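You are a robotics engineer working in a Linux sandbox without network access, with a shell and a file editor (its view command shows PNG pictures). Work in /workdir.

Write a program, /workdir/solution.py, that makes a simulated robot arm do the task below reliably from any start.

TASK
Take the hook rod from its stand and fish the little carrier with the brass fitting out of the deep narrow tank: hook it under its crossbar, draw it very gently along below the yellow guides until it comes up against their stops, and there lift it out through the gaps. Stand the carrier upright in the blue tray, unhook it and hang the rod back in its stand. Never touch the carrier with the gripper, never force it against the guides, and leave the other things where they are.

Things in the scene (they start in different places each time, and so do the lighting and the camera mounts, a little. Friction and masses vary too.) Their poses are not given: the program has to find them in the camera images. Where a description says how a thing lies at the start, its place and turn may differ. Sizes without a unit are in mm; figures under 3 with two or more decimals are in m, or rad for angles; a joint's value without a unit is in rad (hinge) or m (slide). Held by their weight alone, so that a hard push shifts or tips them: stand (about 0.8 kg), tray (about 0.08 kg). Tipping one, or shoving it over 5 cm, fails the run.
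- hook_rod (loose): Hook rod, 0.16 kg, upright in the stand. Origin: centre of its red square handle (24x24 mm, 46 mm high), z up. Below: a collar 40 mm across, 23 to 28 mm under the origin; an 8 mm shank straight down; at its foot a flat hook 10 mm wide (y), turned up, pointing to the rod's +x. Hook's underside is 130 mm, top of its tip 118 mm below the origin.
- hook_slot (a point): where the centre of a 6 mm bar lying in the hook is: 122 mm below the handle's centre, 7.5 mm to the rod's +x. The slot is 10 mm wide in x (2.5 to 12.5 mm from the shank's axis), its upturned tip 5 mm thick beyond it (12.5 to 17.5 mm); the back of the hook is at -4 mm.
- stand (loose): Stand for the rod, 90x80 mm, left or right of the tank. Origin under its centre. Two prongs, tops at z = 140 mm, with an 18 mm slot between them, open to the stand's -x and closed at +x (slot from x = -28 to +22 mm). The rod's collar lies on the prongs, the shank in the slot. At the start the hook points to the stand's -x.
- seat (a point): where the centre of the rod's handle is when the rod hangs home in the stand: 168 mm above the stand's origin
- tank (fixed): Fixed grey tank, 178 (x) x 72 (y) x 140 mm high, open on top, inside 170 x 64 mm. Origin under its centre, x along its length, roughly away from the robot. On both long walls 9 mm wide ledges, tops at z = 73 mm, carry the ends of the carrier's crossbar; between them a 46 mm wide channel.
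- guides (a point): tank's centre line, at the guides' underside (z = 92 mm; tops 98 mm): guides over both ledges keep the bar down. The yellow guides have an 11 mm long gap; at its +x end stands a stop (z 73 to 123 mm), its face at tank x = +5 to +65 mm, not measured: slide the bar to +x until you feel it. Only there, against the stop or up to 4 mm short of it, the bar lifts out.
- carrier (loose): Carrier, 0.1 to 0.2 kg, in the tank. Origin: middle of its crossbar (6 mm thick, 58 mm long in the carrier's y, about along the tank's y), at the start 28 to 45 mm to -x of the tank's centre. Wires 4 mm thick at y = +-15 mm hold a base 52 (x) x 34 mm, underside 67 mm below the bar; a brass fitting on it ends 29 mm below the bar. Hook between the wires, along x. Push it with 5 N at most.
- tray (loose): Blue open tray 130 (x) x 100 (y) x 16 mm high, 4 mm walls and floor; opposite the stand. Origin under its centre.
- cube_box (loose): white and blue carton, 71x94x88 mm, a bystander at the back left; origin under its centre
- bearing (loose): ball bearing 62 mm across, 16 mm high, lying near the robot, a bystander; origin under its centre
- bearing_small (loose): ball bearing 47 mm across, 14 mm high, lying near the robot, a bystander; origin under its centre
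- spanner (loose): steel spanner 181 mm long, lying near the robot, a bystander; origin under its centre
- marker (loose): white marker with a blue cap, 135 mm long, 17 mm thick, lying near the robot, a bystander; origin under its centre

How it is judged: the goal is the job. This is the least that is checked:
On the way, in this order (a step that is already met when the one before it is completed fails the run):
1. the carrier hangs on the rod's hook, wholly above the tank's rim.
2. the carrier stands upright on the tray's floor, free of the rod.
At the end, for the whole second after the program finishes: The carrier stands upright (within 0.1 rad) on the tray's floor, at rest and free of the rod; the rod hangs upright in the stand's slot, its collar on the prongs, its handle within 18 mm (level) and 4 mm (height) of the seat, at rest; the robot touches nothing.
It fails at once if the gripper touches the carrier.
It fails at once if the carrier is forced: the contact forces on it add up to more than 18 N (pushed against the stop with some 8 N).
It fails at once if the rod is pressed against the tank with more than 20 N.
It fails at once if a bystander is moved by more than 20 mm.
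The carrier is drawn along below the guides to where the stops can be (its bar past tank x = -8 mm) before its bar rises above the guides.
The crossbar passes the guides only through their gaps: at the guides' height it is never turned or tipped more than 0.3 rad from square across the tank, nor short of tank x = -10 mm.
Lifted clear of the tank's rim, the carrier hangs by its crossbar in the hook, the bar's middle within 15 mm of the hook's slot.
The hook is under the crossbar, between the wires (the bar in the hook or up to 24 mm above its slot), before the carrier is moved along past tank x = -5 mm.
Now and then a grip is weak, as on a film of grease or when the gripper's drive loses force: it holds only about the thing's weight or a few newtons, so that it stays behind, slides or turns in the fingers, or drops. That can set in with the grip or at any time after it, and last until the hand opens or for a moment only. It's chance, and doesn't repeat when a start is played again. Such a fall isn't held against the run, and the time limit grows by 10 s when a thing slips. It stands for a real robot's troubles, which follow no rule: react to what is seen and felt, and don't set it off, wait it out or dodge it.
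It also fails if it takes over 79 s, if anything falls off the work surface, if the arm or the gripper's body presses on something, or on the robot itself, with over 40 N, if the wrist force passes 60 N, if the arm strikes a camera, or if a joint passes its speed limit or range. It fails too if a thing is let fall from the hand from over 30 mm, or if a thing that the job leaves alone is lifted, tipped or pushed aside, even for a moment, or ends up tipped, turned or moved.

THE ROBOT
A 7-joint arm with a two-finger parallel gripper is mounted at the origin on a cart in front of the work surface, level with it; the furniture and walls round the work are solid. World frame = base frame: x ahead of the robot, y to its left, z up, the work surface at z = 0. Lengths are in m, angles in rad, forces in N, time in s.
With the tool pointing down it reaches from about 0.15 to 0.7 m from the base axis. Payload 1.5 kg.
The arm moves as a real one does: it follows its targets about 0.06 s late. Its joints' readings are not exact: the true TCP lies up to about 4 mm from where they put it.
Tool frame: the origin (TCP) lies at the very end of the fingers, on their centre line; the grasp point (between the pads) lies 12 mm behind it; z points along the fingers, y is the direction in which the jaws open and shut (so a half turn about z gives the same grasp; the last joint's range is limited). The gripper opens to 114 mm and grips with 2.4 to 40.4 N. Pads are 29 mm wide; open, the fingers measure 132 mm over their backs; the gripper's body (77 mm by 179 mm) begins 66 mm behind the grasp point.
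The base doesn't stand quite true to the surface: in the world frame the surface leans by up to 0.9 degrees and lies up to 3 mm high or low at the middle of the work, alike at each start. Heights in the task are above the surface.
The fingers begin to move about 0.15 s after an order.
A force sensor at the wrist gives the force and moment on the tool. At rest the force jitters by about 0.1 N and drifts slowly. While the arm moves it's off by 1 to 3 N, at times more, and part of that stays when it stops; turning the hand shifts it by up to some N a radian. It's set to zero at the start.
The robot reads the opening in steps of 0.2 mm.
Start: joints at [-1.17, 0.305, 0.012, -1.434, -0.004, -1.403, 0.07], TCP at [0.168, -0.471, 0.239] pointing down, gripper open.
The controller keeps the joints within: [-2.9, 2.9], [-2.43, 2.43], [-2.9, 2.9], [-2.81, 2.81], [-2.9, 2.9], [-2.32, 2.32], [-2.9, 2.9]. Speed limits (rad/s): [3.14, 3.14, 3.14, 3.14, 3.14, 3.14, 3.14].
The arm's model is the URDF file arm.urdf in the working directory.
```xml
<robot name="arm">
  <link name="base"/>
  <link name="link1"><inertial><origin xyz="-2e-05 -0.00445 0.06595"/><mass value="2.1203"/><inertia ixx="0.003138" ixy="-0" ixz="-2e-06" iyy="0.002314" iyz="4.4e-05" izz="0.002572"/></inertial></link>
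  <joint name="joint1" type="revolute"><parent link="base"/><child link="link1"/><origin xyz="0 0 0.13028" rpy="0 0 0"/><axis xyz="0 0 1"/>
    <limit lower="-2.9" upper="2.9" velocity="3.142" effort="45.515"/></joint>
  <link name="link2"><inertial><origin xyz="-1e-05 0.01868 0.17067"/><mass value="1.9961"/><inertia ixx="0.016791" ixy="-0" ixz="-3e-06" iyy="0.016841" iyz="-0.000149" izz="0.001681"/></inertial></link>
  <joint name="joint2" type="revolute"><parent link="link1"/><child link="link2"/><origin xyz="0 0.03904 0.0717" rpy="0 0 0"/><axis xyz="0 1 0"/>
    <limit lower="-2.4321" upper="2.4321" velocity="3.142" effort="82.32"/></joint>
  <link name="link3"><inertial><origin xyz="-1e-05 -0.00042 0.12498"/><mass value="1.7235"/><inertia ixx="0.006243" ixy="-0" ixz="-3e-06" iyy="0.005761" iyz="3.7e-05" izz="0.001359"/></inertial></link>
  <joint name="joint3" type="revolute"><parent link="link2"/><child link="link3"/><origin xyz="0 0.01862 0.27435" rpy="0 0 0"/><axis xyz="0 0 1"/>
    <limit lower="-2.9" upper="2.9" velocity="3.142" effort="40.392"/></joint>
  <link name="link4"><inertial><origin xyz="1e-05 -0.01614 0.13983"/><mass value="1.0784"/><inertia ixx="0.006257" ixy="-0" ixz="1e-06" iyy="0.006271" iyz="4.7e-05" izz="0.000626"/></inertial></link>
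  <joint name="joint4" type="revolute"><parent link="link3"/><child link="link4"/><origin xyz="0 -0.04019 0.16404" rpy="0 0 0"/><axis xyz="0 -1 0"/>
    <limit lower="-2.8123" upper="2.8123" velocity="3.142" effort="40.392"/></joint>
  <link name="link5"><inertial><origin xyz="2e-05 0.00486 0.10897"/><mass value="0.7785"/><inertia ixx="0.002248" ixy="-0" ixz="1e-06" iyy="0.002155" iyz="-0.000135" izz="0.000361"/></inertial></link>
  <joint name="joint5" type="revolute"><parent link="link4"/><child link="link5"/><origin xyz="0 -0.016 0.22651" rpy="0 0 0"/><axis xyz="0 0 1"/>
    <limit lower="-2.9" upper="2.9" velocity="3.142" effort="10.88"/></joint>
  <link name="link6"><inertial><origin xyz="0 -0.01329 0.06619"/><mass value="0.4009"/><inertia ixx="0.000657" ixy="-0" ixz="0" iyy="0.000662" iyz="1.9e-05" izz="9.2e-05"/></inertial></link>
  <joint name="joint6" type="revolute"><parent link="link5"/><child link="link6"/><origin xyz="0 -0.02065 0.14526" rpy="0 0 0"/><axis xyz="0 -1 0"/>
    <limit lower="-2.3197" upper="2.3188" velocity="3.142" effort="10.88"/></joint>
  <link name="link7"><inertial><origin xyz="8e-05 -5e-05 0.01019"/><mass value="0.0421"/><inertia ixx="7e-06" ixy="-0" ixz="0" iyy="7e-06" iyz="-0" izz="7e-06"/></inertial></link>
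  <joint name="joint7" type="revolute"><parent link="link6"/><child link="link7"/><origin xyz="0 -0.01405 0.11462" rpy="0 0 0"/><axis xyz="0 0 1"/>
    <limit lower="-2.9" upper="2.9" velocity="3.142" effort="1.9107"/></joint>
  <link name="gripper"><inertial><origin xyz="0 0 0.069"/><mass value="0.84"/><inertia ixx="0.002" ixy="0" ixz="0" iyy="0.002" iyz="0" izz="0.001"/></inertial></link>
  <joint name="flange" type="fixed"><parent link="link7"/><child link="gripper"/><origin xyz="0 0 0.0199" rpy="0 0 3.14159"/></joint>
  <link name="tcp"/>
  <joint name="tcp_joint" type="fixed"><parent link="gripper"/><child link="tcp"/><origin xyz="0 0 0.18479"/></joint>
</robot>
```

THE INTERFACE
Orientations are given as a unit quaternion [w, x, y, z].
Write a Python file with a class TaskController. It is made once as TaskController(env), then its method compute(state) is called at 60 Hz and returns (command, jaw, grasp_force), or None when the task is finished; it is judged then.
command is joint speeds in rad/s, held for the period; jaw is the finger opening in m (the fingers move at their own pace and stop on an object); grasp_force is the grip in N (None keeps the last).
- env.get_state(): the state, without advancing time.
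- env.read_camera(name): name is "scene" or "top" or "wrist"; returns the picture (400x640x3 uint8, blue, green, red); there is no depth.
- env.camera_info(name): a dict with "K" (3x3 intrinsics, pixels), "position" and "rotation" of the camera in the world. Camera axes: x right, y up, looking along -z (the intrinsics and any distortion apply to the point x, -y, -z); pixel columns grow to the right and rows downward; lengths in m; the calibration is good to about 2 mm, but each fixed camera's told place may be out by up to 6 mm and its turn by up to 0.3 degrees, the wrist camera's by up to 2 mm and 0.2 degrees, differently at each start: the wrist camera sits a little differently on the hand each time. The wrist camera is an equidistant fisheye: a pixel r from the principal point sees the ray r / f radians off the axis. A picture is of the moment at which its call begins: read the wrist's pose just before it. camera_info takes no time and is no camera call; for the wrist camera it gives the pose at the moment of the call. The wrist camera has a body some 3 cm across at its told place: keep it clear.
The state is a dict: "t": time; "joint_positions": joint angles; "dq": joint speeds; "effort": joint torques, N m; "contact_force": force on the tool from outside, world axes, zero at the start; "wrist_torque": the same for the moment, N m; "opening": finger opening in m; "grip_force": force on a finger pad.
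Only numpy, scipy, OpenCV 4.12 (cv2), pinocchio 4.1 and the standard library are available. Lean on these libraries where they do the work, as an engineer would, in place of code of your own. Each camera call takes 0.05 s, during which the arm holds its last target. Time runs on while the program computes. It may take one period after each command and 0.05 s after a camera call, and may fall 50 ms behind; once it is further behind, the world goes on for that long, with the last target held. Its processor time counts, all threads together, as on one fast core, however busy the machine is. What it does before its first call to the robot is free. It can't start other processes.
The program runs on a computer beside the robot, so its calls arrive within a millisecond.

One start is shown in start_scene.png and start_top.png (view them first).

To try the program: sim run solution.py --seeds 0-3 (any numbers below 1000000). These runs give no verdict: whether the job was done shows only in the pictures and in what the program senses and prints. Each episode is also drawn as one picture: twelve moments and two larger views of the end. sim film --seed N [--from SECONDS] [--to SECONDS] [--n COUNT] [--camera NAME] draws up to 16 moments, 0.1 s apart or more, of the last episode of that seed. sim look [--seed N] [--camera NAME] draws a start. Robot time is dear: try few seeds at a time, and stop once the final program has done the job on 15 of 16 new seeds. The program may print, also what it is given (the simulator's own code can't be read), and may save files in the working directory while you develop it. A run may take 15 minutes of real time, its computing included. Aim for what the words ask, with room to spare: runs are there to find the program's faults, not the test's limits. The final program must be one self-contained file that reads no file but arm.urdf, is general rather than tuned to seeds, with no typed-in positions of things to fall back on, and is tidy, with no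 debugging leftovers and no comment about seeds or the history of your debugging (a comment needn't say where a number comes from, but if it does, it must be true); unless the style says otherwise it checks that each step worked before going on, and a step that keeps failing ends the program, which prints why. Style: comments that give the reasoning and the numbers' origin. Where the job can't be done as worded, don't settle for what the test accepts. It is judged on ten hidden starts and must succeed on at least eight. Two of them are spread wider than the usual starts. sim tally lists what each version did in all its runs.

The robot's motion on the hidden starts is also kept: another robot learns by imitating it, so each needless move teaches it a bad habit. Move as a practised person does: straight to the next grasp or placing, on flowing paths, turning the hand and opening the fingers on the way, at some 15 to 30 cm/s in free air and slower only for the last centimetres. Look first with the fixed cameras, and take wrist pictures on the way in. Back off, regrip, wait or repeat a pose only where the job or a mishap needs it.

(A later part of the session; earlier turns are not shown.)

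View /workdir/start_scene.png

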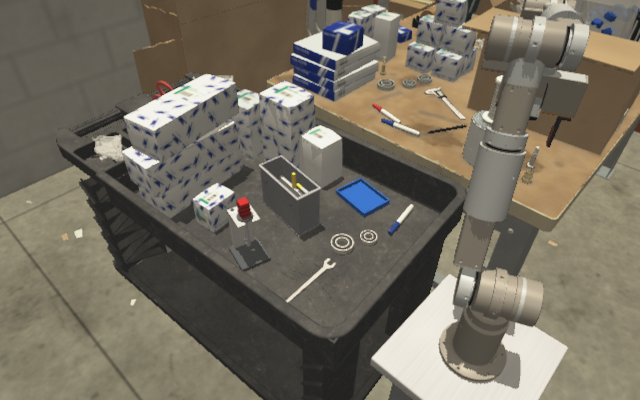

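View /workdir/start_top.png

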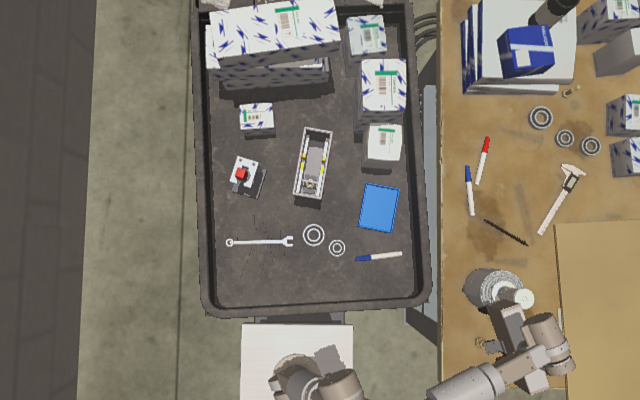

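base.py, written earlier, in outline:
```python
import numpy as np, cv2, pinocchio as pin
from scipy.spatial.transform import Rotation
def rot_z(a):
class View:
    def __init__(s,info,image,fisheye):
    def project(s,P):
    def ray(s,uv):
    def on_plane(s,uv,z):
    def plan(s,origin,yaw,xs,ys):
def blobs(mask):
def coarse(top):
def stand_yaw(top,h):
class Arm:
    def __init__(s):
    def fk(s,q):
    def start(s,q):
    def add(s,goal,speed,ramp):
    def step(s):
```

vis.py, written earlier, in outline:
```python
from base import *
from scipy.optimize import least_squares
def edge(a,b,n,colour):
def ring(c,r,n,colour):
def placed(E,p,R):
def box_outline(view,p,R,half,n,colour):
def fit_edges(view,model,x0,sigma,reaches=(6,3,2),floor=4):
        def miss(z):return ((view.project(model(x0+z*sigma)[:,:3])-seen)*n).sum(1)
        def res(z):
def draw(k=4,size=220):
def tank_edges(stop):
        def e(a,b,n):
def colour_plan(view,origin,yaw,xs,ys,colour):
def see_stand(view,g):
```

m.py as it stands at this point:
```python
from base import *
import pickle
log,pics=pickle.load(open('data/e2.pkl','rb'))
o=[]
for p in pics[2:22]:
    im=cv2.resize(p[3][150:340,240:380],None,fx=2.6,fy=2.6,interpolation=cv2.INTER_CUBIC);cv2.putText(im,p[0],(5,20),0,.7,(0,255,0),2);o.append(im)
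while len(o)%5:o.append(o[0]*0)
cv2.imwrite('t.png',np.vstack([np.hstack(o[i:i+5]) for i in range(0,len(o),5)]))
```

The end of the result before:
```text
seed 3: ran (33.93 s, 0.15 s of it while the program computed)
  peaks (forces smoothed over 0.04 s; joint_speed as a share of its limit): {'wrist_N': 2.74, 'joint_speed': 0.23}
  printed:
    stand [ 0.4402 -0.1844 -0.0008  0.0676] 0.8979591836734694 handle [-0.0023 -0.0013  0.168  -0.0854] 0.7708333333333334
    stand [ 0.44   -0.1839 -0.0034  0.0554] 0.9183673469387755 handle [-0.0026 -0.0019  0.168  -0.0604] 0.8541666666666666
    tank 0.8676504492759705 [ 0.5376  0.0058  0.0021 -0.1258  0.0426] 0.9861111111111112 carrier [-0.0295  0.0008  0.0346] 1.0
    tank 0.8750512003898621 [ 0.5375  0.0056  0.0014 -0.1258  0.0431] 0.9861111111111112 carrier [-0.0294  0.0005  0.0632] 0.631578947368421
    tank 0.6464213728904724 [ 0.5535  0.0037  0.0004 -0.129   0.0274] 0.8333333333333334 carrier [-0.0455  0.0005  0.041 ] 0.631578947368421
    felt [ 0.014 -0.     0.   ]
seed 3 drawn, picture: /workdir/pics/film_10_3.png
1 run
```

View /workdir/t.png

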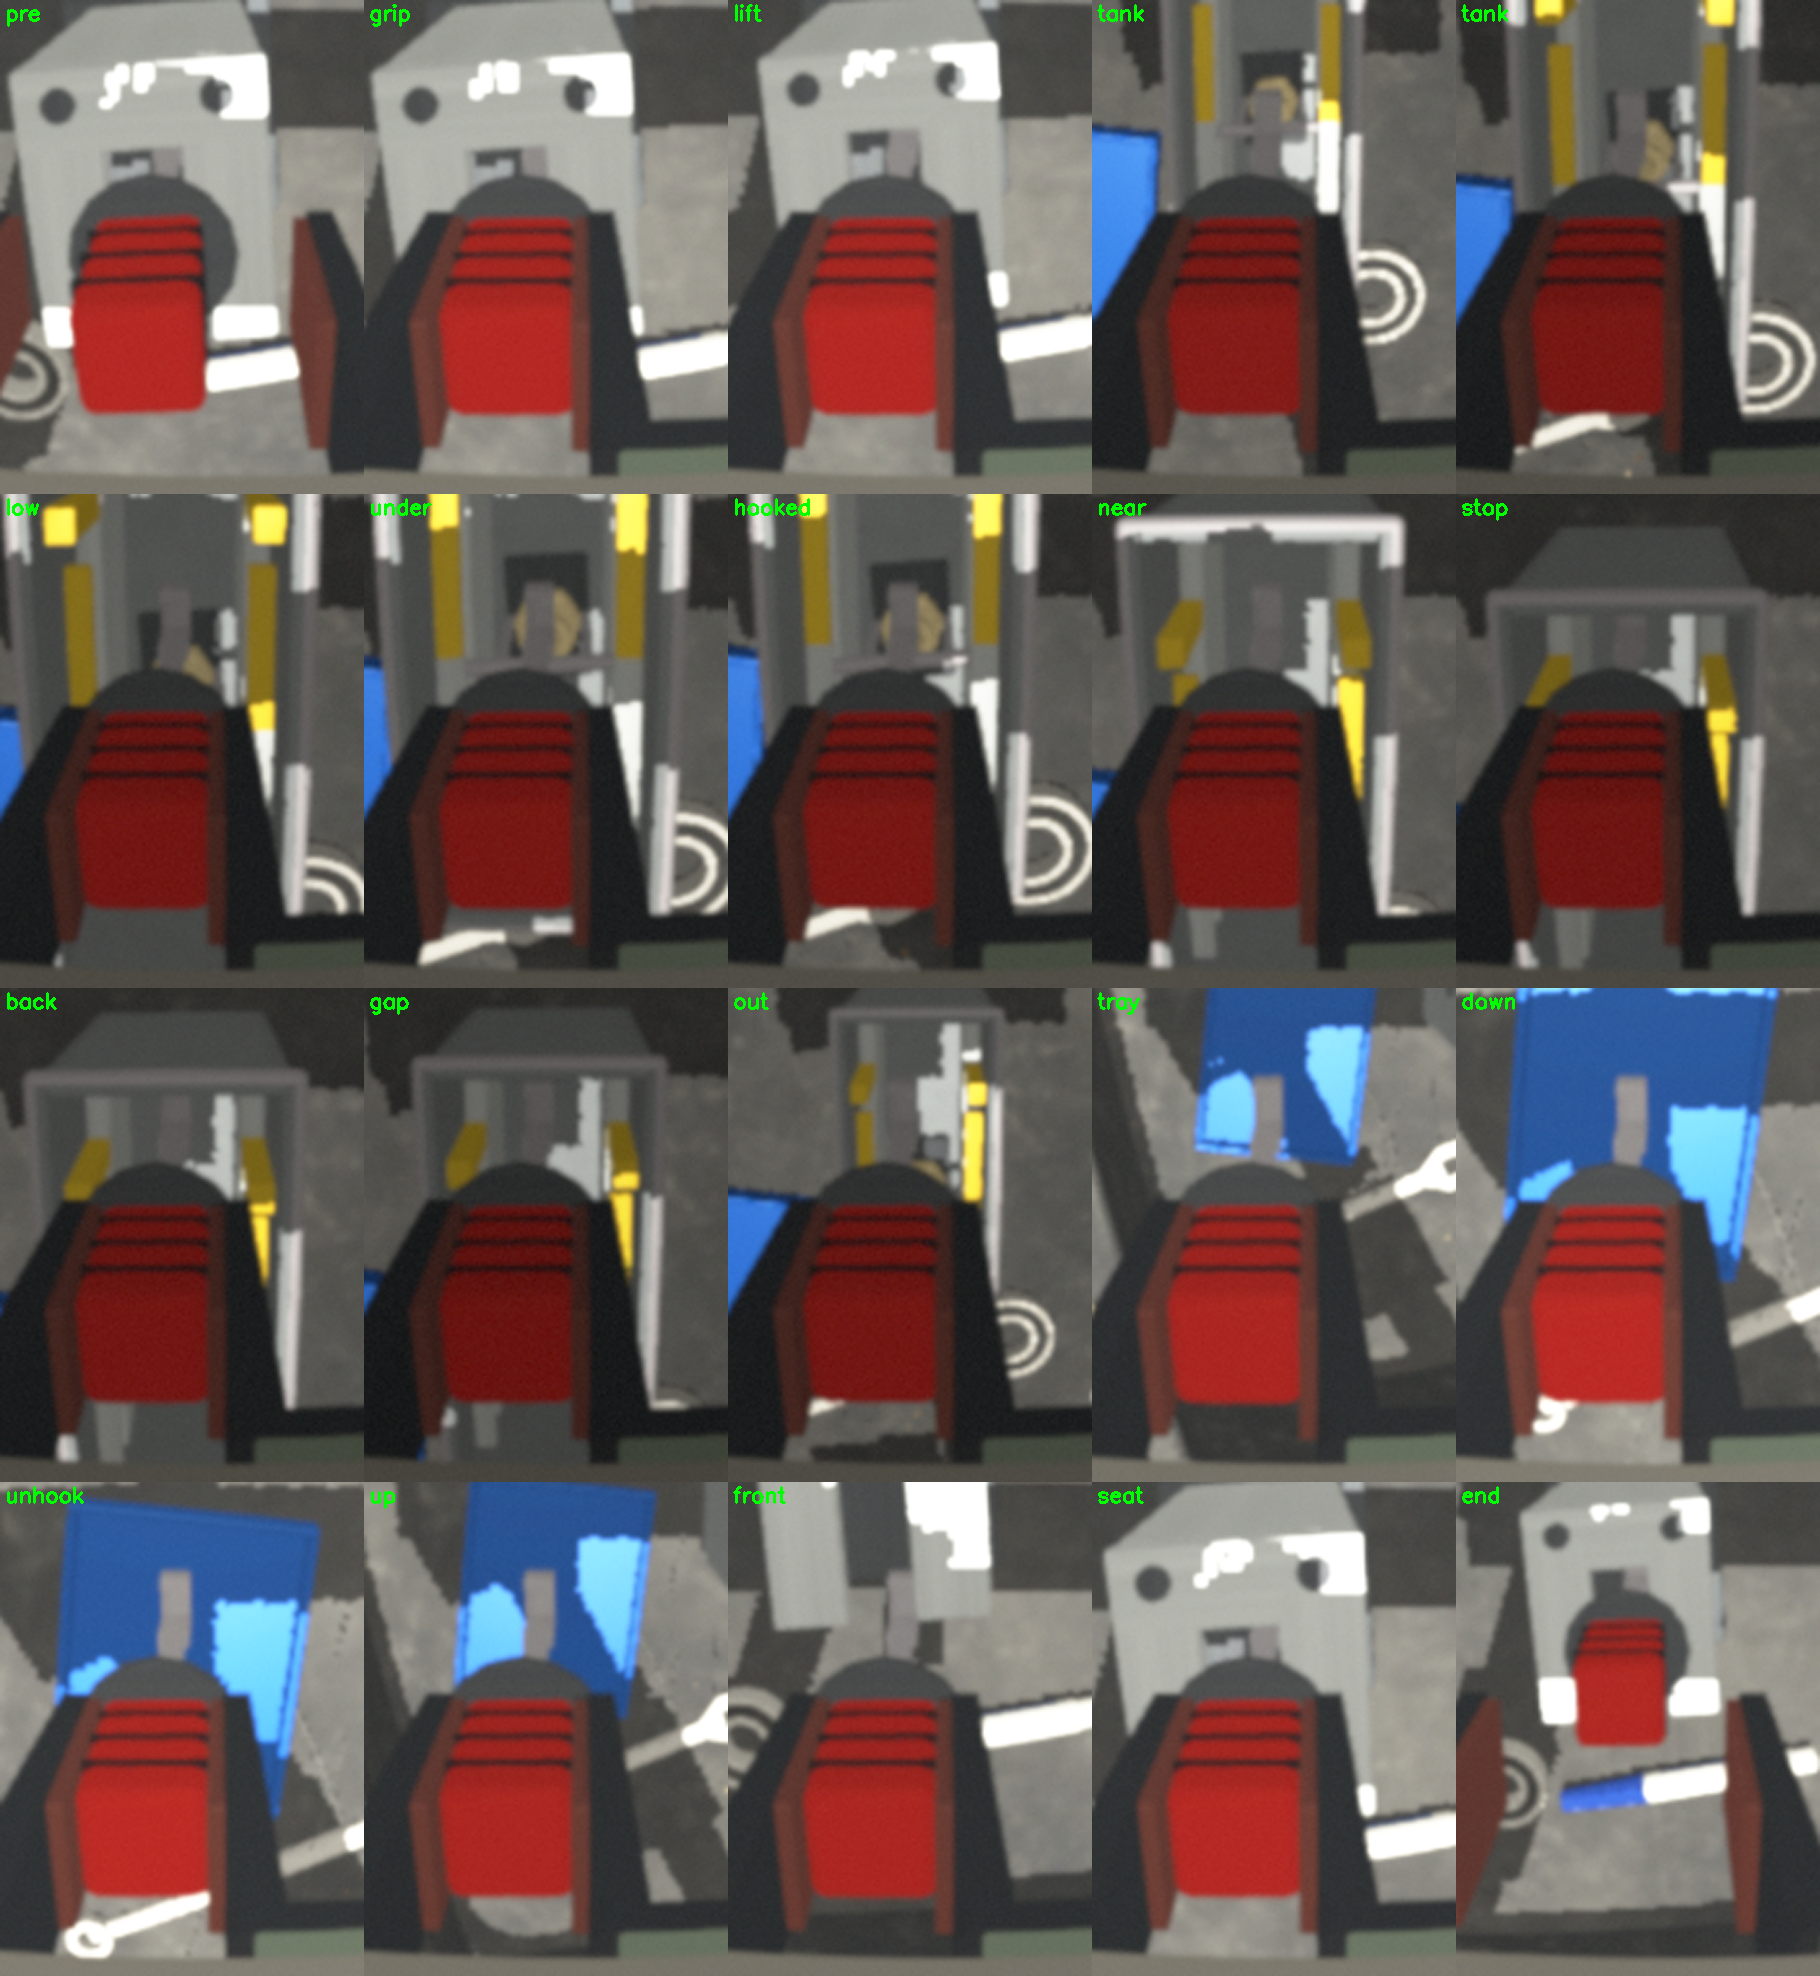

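```bash
cd /workdir; cat > m.py <<'E'
from base import *
import pickle
o=[]
for k in range(8):
    d=pickle.load(open(f'data/p{k}.pkl','rb'));top=View(*d['top'],False);sc=View(*d['scene'],False)
    h=coarse(top)[0];s=stand_yaw(top,h);c=np.array(s[2:]);R=rot_z(s[1])
    X,Z=np.meshgrid(np.arange(-.06,.06,.00027),np.arange(.2,-.02,-.00027));P=np.stack([X,0*X,Z],-1)@R.T+[*c,0]
    o.append(cv2.convertScaleAbs(cv2.remap(sc.image,sc.project(P).astype(np.float32),None,cv2.INTER_CUBIC),alpha=1.5))
cv2.imwrite('t.png',np.vstack([np.hstack(o[:4]),np.hstack(o[4:])]))
E
python3 m.py
```

View /workdir/t.png

View /workdir/pics/film_10_3.png

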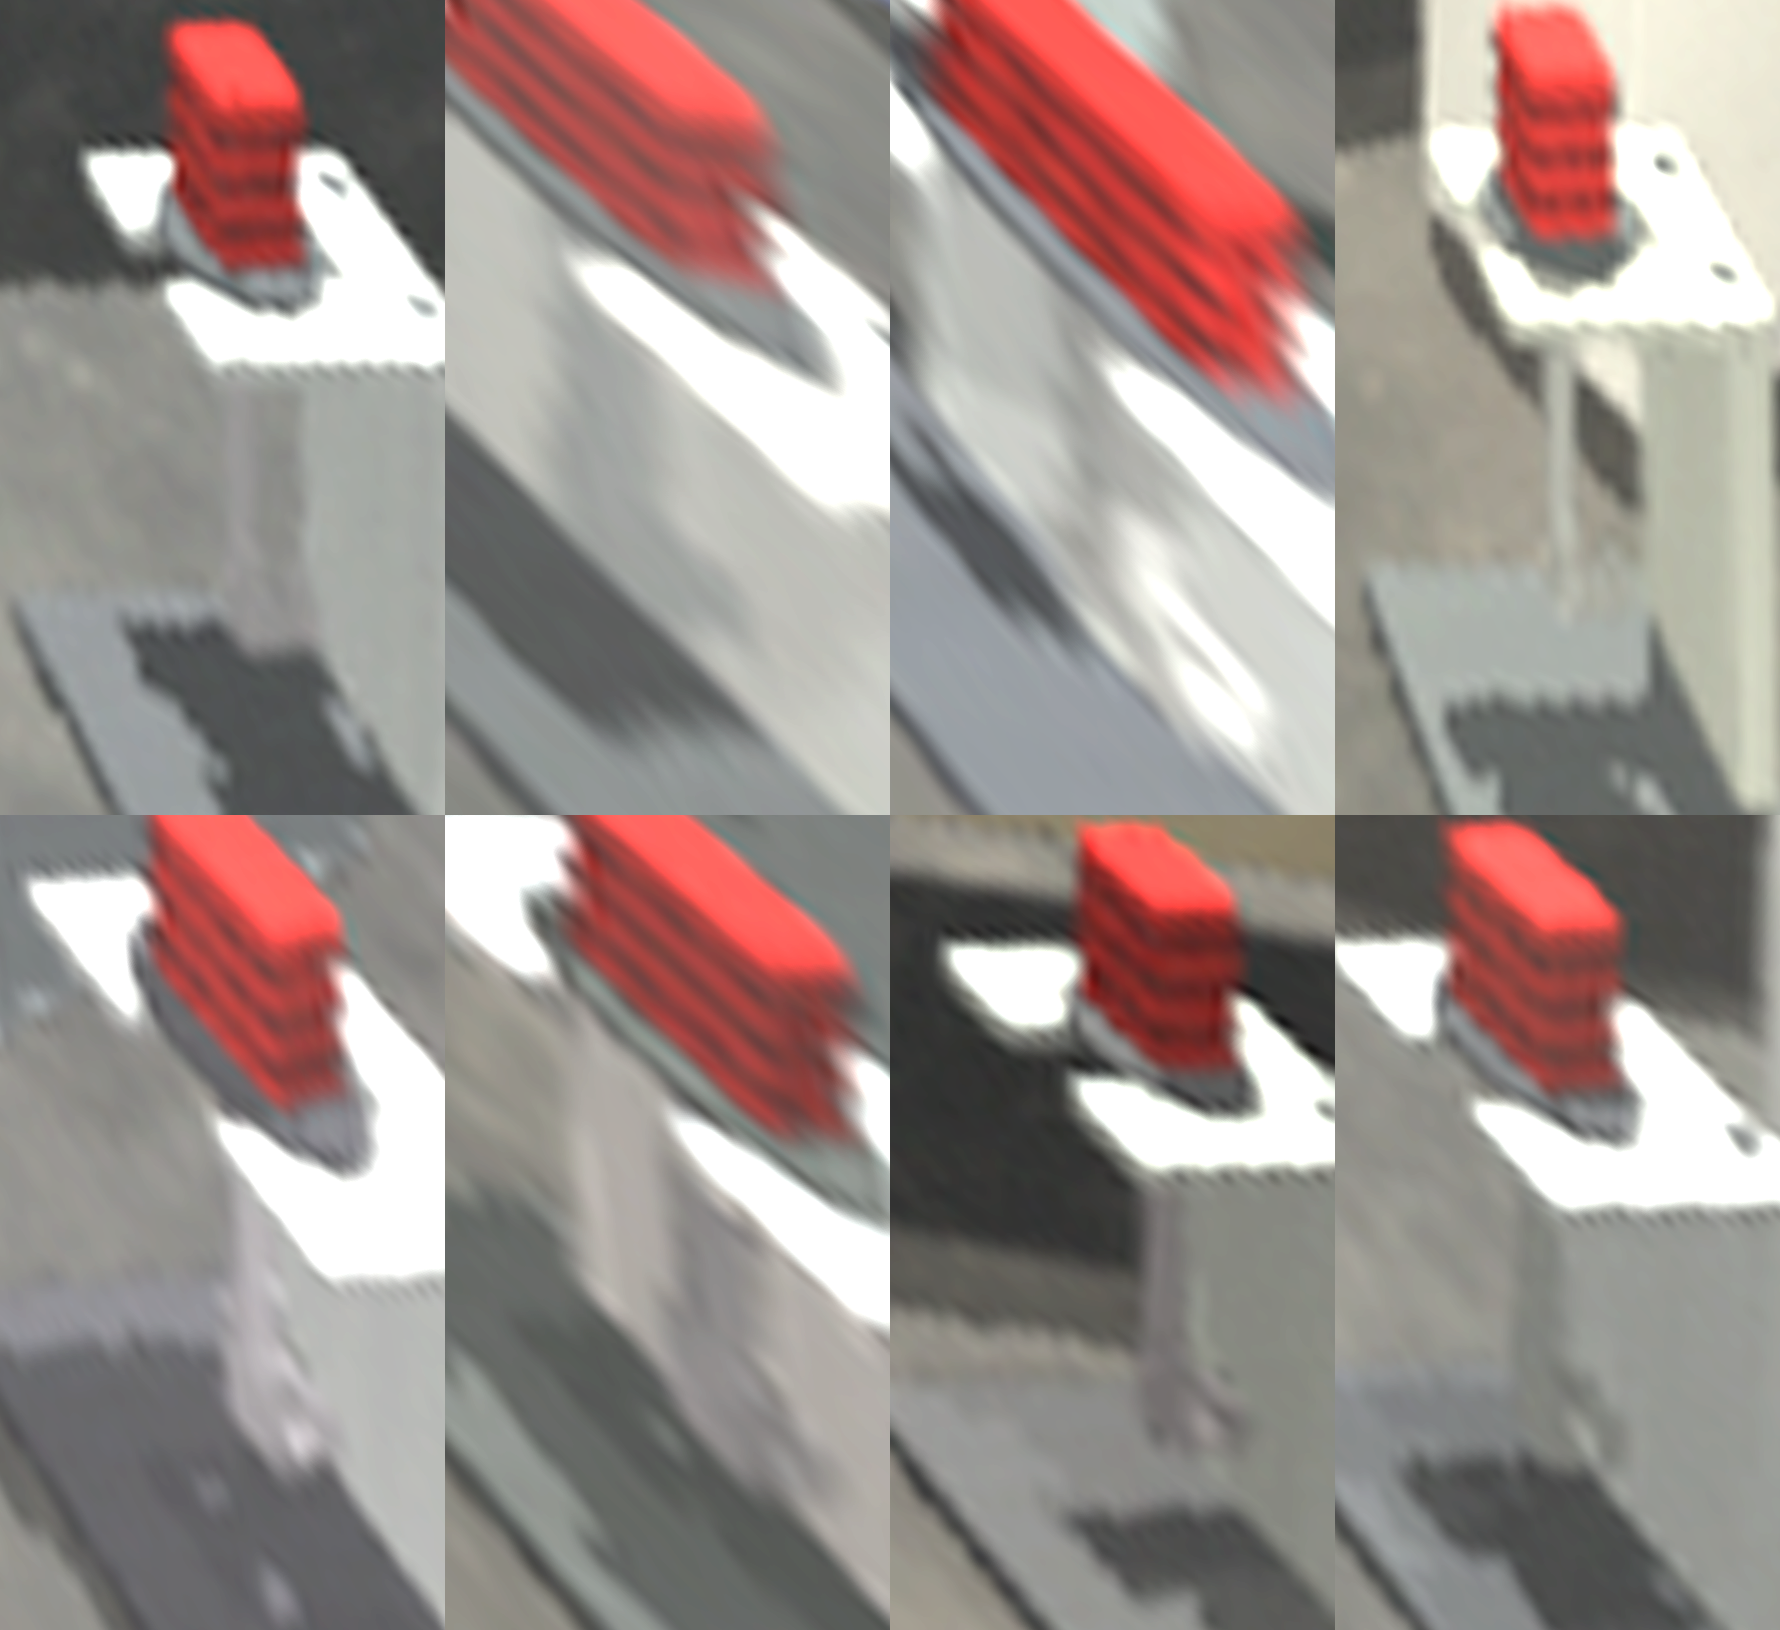

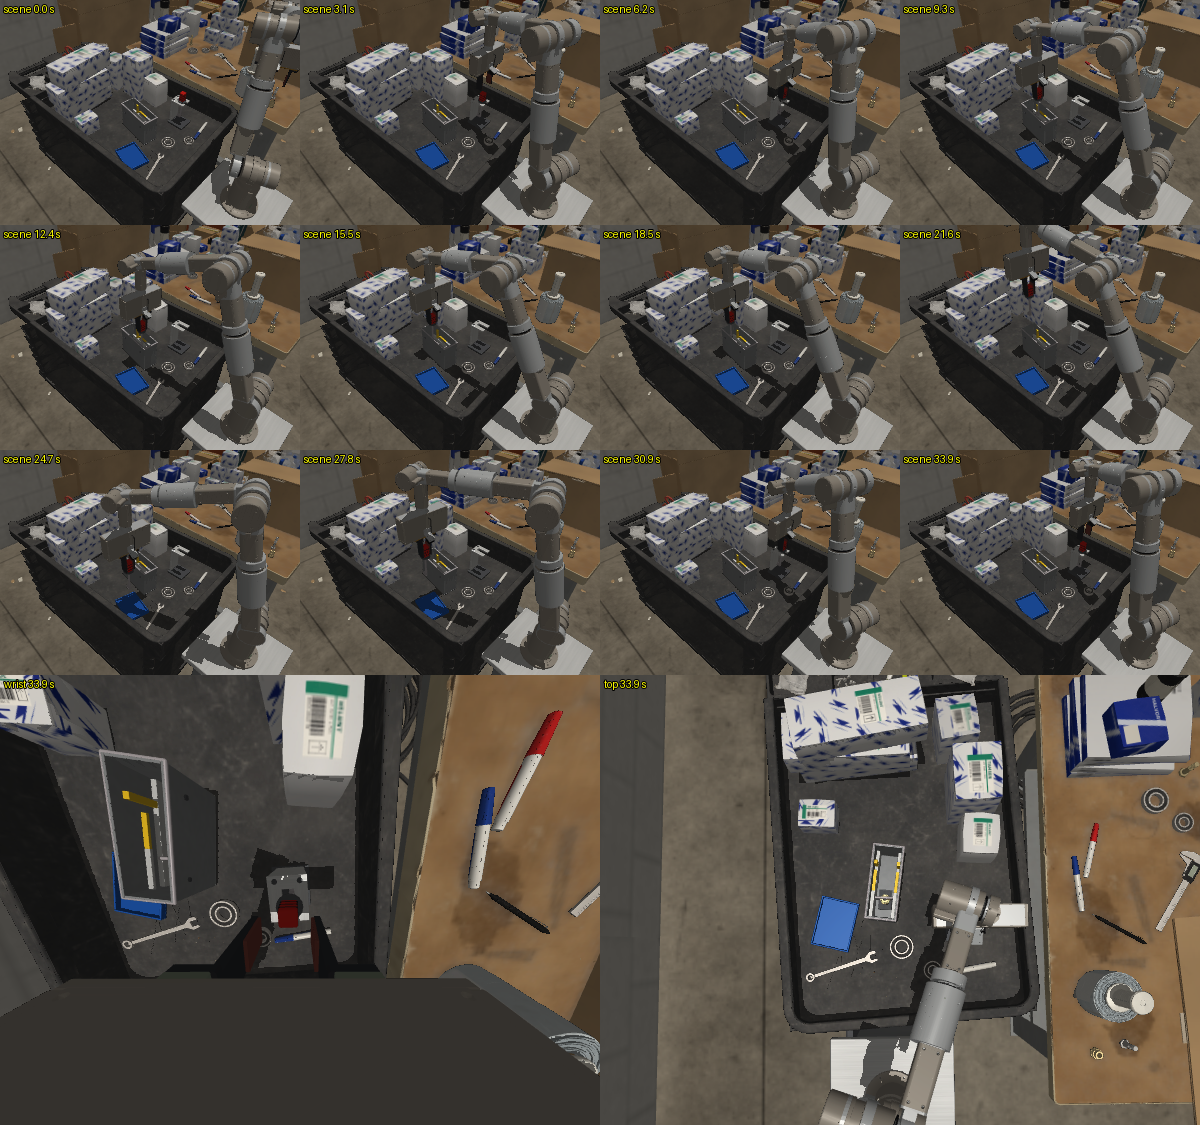

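```bash
cd /workdir; cat > plot.py <<'E'
import numpy as np,cv2
def plot(t,Y,lim,name,marks=(),W=1800,H=300):
    im=np.full((H,W,3),255,np.uint8);X=((t-t[0])/(t[-1]-t[0])*(W-1)).astype(int)
    for v in np.arange(-lim,lim+1e-9,lim/4):
        y=int(H/2-v/lim*H/2);cv2.line(im,(0,y),(W,y),(210,)*3);cv2.putText(im,f'{v:.2g}',(0,y+12),0,.4,(0,0,0))
    for tt,m in marks:
        if t[0]<=tt<=t[-1]:
            x=int((tt-t[0])/(t[-1]-t[0])*(W-1));cv2.line(im,(x,0),(x,H),(180,)*3);cv2.putText(im,f'{m}',(x,H-18),0,.4,(0,0,0));cv2.putText(im,f'{tt:.1f}',(x,H-4),0,.4,(0,0,0))
    for j,c in zip(range(Y.shape[1]),[(0,0,255),(0,160,0),(255,0,0)]):
        cv2.polylines(im,[np.c_[X,np.clip(H/2-Y[:,j]/lim*H/2,-5,H+5)].astype(np.int32)],False,c)
    cv2.putText(im,name,(50,15),0,.6,(0,0,0));im[-1]=0;return im
E
cat > m.py <<'E'
from vis import *
from plot import plot
import pickle
np.set_printoptions(precision=4,suppress=True,linewidth=200)
log,pics=pickle.load(open('data/e2.pkl','rb'));a=Arm()
t=np.array([l[0]['t'] for l in log]);F=np.array([l[0]['contact_force'] for l in log]);M=np.array([l[0]['wrist_torque'] for l in log])
P=np.array([l[2][:3] for l in log]);hook=lambda q:a.fk(q).act(np.array([0,0,.104]));X=np.array([hook(l[0]['joint_positions']) for l in log])+[0,0,.104]
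Pd=np.c_[tuple(np.interp(t-.06,t,P[:,j]) for j in range(3))];mk=[(p[1]['t'],p[0]) for p in pics]
G=np.array([[l[0]['grip_force'],l[0]['opening']*400] for l in log])
st,info,im=pics[16][1:];v=View(info,im,True);T=a.fk(st['joint_positions']);R=T.rotation@DOWN
v.p=R.T@(v.p-T.translation);v.R=R.T@v.R
Y,Z=np.meshgrid(np.arange(-.025,.025,.0001),np.arange(.05,-.01,-.0001));face=cv2.remap(im,v.project(np.stack([0*Y+.012,Y,Z],-1)).astype(np.float32),None,cv2.INTER_CUBIC)
o=[face,v.plan([0,0,.041],0,np.arange(-300,300)*1e-4,np.arange(-250,250)*1e-4),v.plan([0,0,-.1],0,np.arange(-300,300)*1e-4,np.arange(-250,250)*1e-4)]
for i in o:i[::50,::5]=(0,255,0);i[::5,::50]=(0,255,0)
cv2.imwrite('t.png',np.vstack([plot(t,F,4,'F',mk),plot(t,M,.4,'M',mk),plot(t,(X-Pd)*1e3,4,'err',mk),plot(t,G,50,'grip',mk),np.hstack(o+[np.zeros((600,300,3),np.uint8)])]))
print(v.p,G[400],G[-200])
E
python3 m.py
```

View /workdir/t.png

```text
[ 0.0768 -0.0141  0.1643] [39.9139  9.5172] [39.911   9.5172]
```

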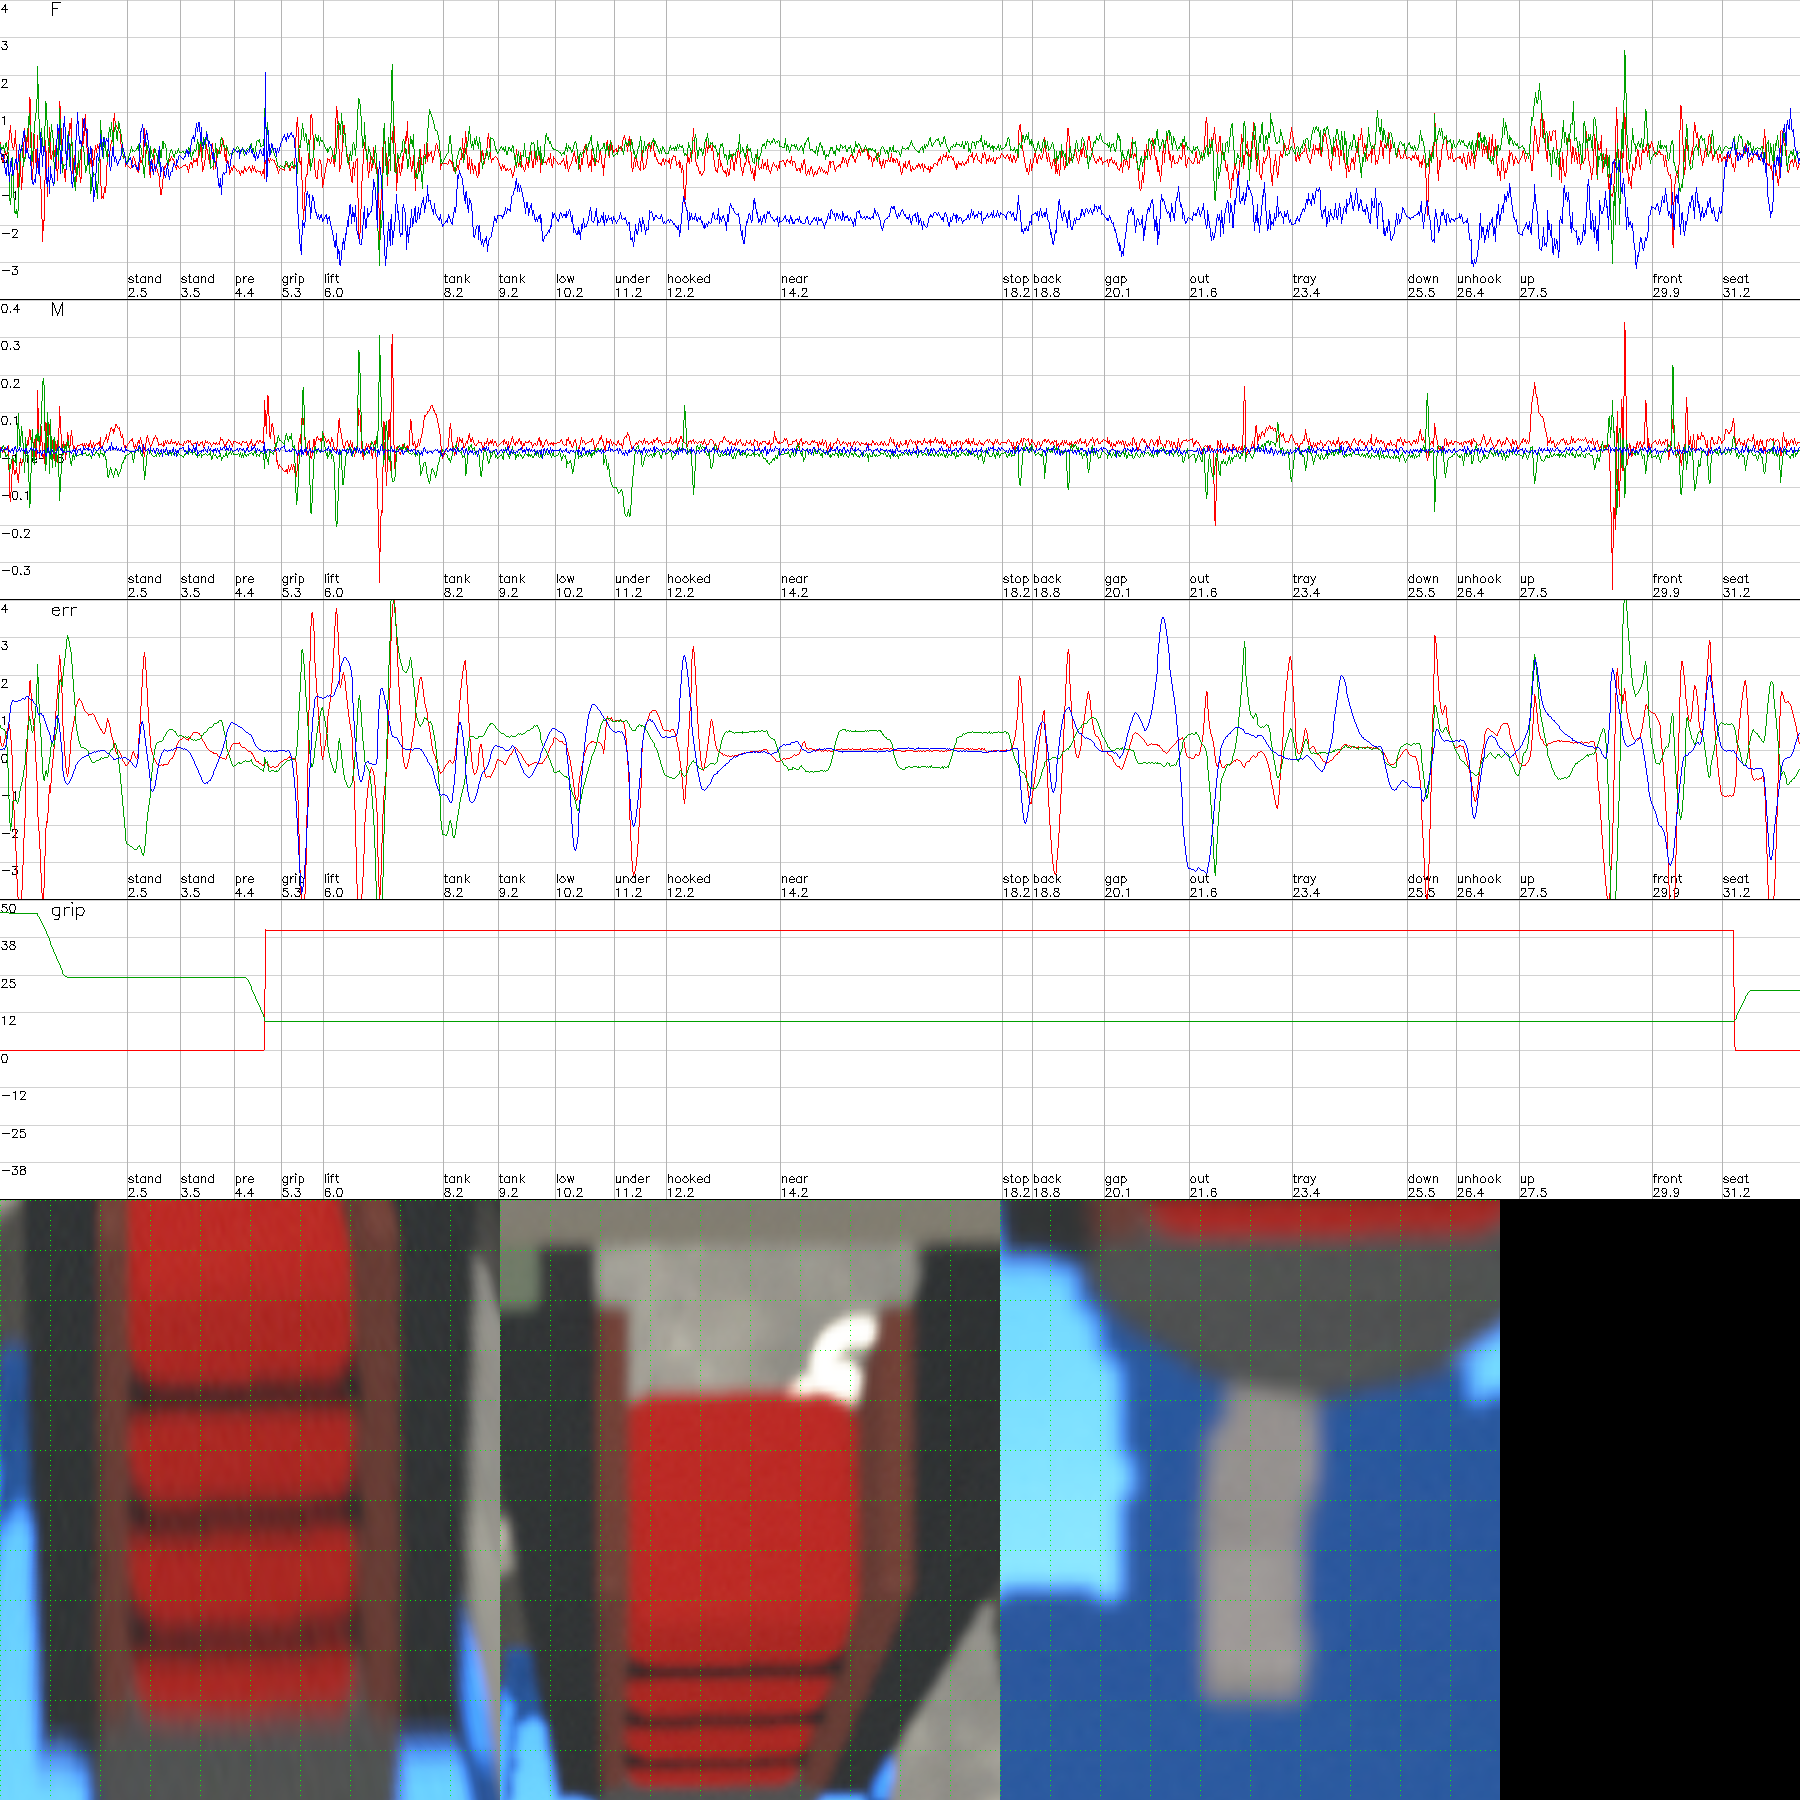

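```bash
cd /workdir; cat > m.py <<'E'
from vis import *
from plot import plot
import pickle
np.set_printoptions(precision=3,suppress=True,linewidth=200)
log,pics=pickle.load(open('data/e2.pkl','rb'));a=Arm()
t=np.array([l[0]['t'] for l in log]);M=np.array([l[0]['joint_positions'] for l in log]);Q=np.array([l[1] for l in log]);E=np.array([l[0]['effort'] for l in log]);V=np.array([l[0]['dq'] for l in log])
hist=[];U=[];u=np.array([-1.17,.305,.012,-1.434,-.004,-1.403,.07]);REF=[]
for i in range(len(t)-1):
    hist+=[(t[i],*Q[i]),(t[i]+DT-1e-4,*Q[i+1])];H=np.array(hist[-16:]);ref=np.array([np.interp(t[i]-.06,H[:,0],H[:,j]) for j in range(1,8)])
    U.append((t[i],*u));u=u+Q[i+1]-Q[i]+4*np.clip(ref-M[i],-.01,.01)*DT;U.append((t[i]+DT-1e-4,*u));REF.append(ref)
U=np.array(U);REF=np.array(REF+[ref])
G=np.array([pin.computeGeneralizedGravity(a.m,a.d,q).copy() for q in M])
from scipy.signal import lfilter
for j in range(7):
    best=[]
    for lag in np.arange(0,.09,.005):
        ud=np.interp(t-lag,U[:,0],U[:,j+1]);e=ud-M[:,j];I=np.cumsum(e*np.gradient(t));ve=np.gradient(ud,t)
        A=np.c_[e,I,V[:,j],ve,G[:,j],t,t*0+1];y=E[:,j]
        hp=lambda x:lfilter([1,-1],[1,-.95],x-x[0],axis=0)
        A2=hp(A)[:,:-1];c=np.linalg.lstsq(A2,hp(y),rcond=None)[0];best.append((np.std(A2@c-hp(y)),lag,*c))
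    mv=abs(V[:,j])>.02
    fr=np.linalg.lstsq(np.c_[np.sign(V[mv,j]),V[mv,j],G[mv,j],mv[mv]],E[mv,j],rcond=None)[0]
    print(j,np.std(hp(y)).round(2),np.array(min(best)),'fric',fr)
mk=[(p[1]['t'],p[0]) for p in pics];s=(t>9)&(t<22);o=[]
for j in(0,1,3,5):
    ud=np.interp(t-.06,U[:,0],U[:,j+1])
    o.append(plot(t[s],np.c_[(M-REF)[s,j]*1e3,(ud-M[:,j])[s]*1e3,np.gradient(REF[:,j],t)[s]*100],12,f'j{j+1} err, u-m, v',mk))
    o.append(plot(t[s],np.c_[(E-G)[s,j]],[2,8,0,4,0,1][j],'eff',mk,H=150))
cv2.imwrite('t.png',np.vstack(o))
E
python3 m.py
```

View /workdir/t.png

```text
0 0.53 [  0.368   0.055 370.514 796.908  -9.512   8.897  -0.     -0.303] fric [ 0.91   0.231 -0.    -0.171]
1 2.32 [   1.122    0.02   787.531 1047.453  -63.349   37.044    2.243   -0.889] fric [ 4.551 -1.693  1.133  1.108]
2 0.61 [  0.306   0.    480.495 441.462  -3.012 -65.261  -0.517  -0.131] fric [0.589 0.083 2.734 0.686]
3 1.07 [  0.555   0.045 484.949 355.115 -22.987  20.083   0.894   0.149] fric [ 2.052 -0.187  0.698  3.022]
4 0.19 [  0.137   0.    193.021 152.23    0.68  -26.724   3.258   0.041] fric [ -0.006   0.728 -12.732  -5.276]
5 0.16 [ 0.128  0.045 61.557 16.762  0.173 -0.273  5.294 -0.003] fric [ 0.243  0.082 -7.266 -0.036]
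6 0.04 [    0.043     0.055     4.83     35.133     0.054     0.037 -3051.949    -0.015] fric [    0.055     0.005 -2154.946    -0.001]
```

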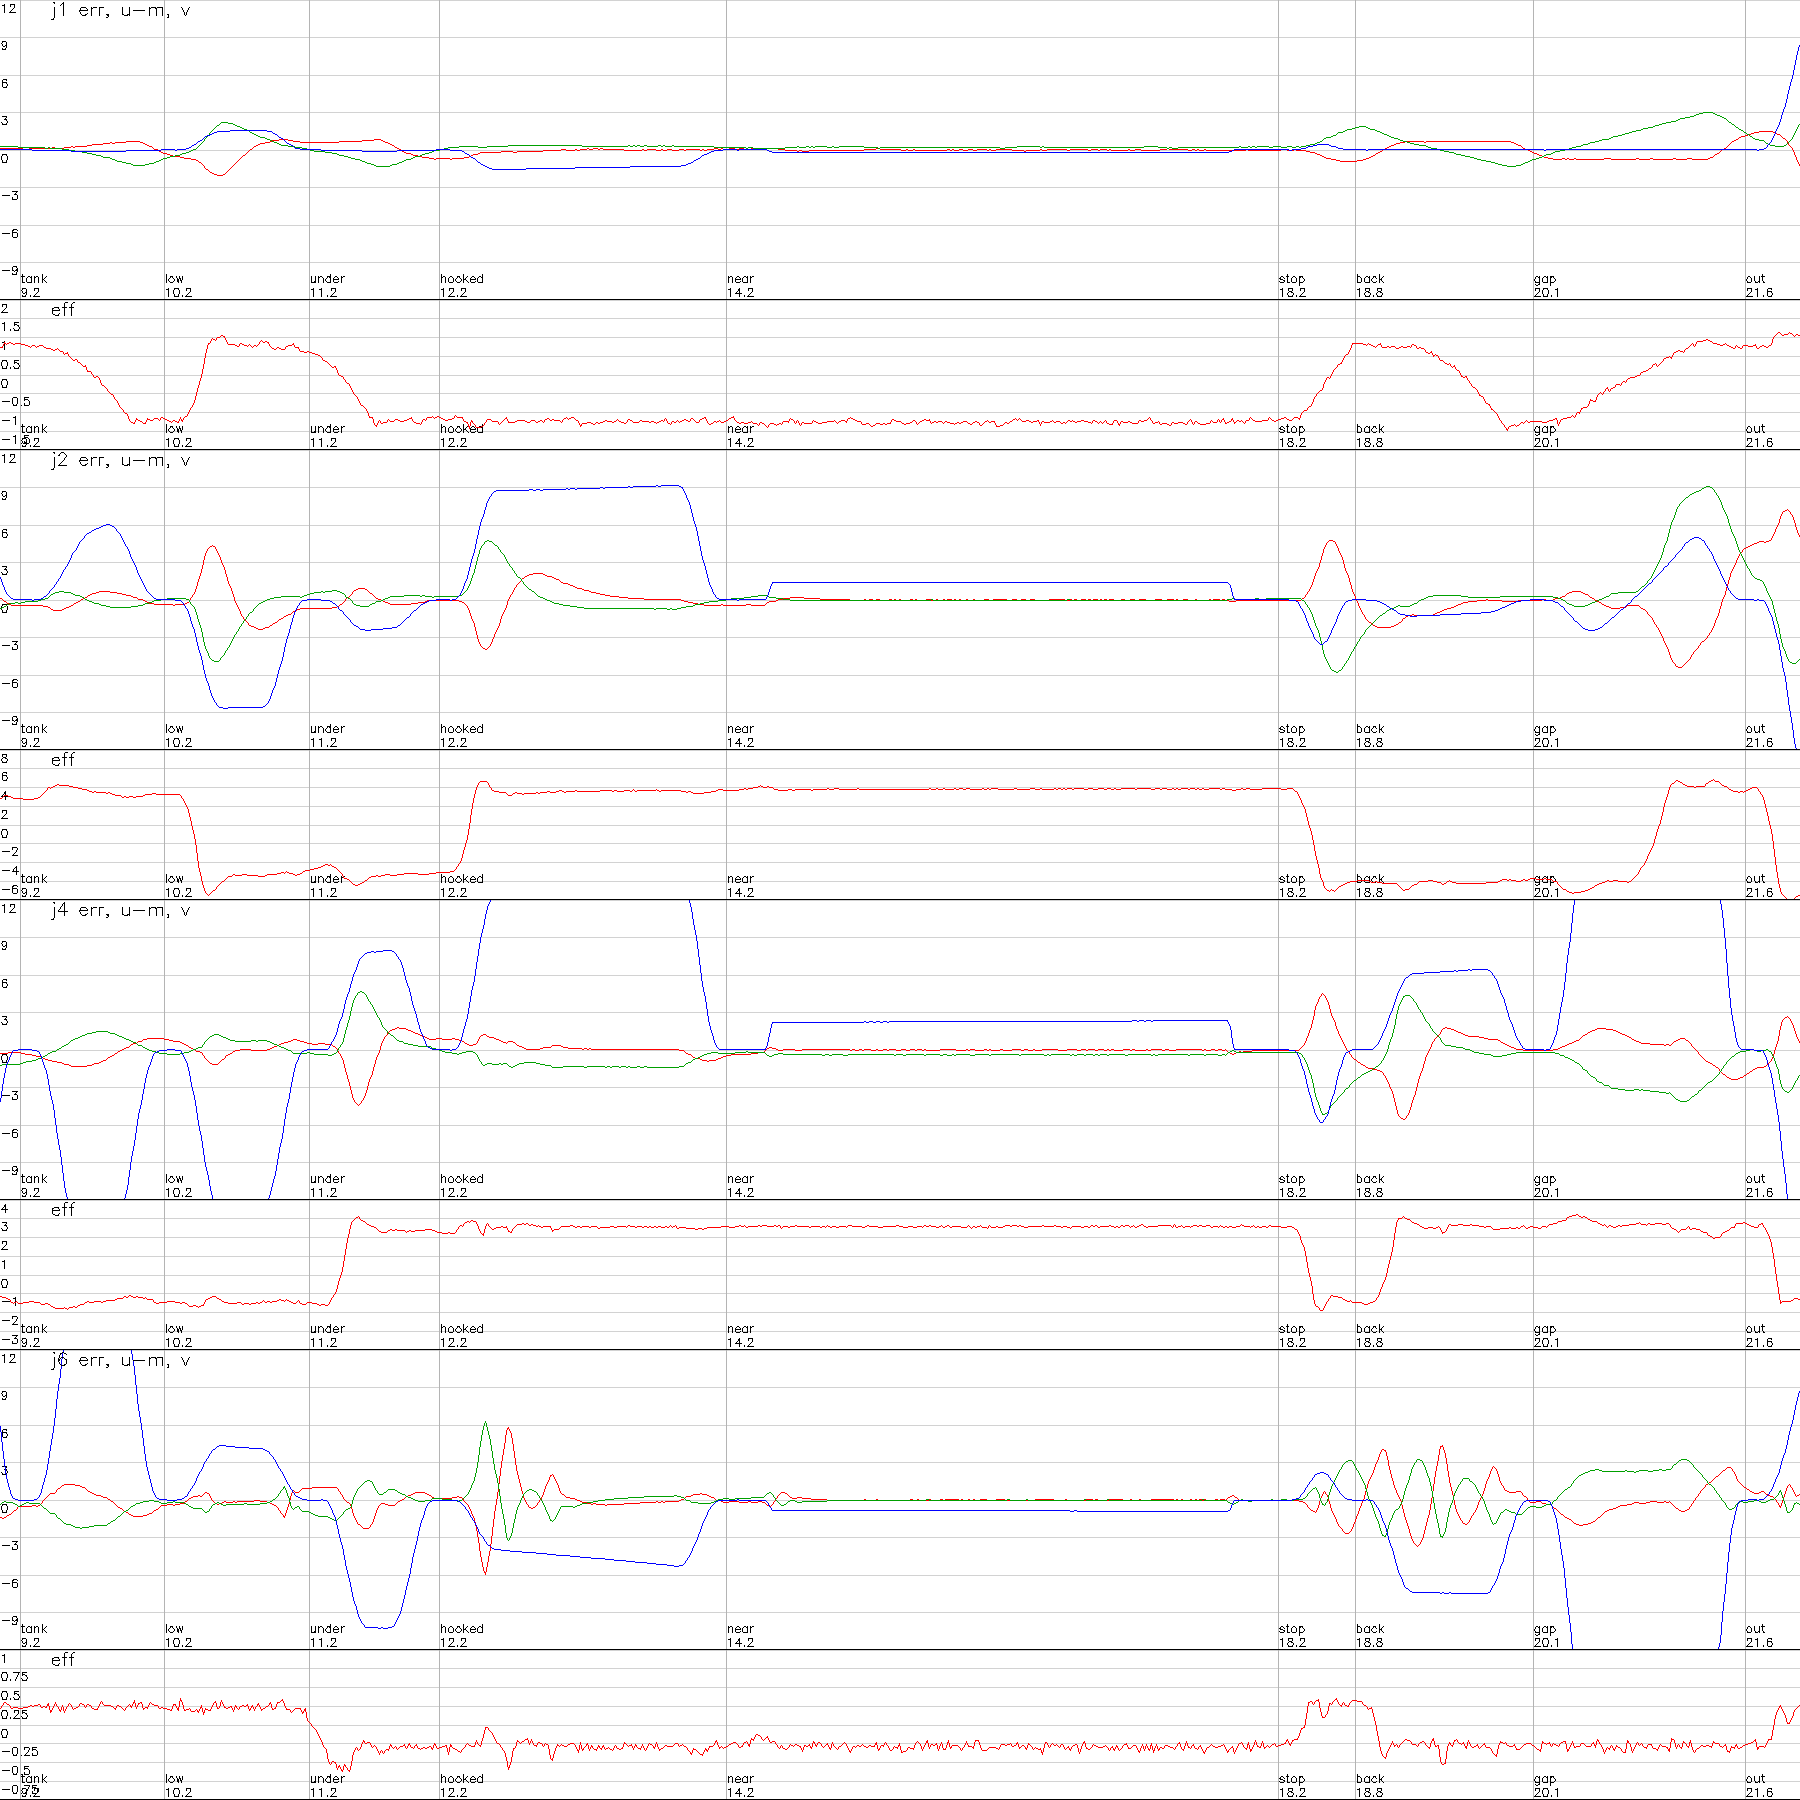

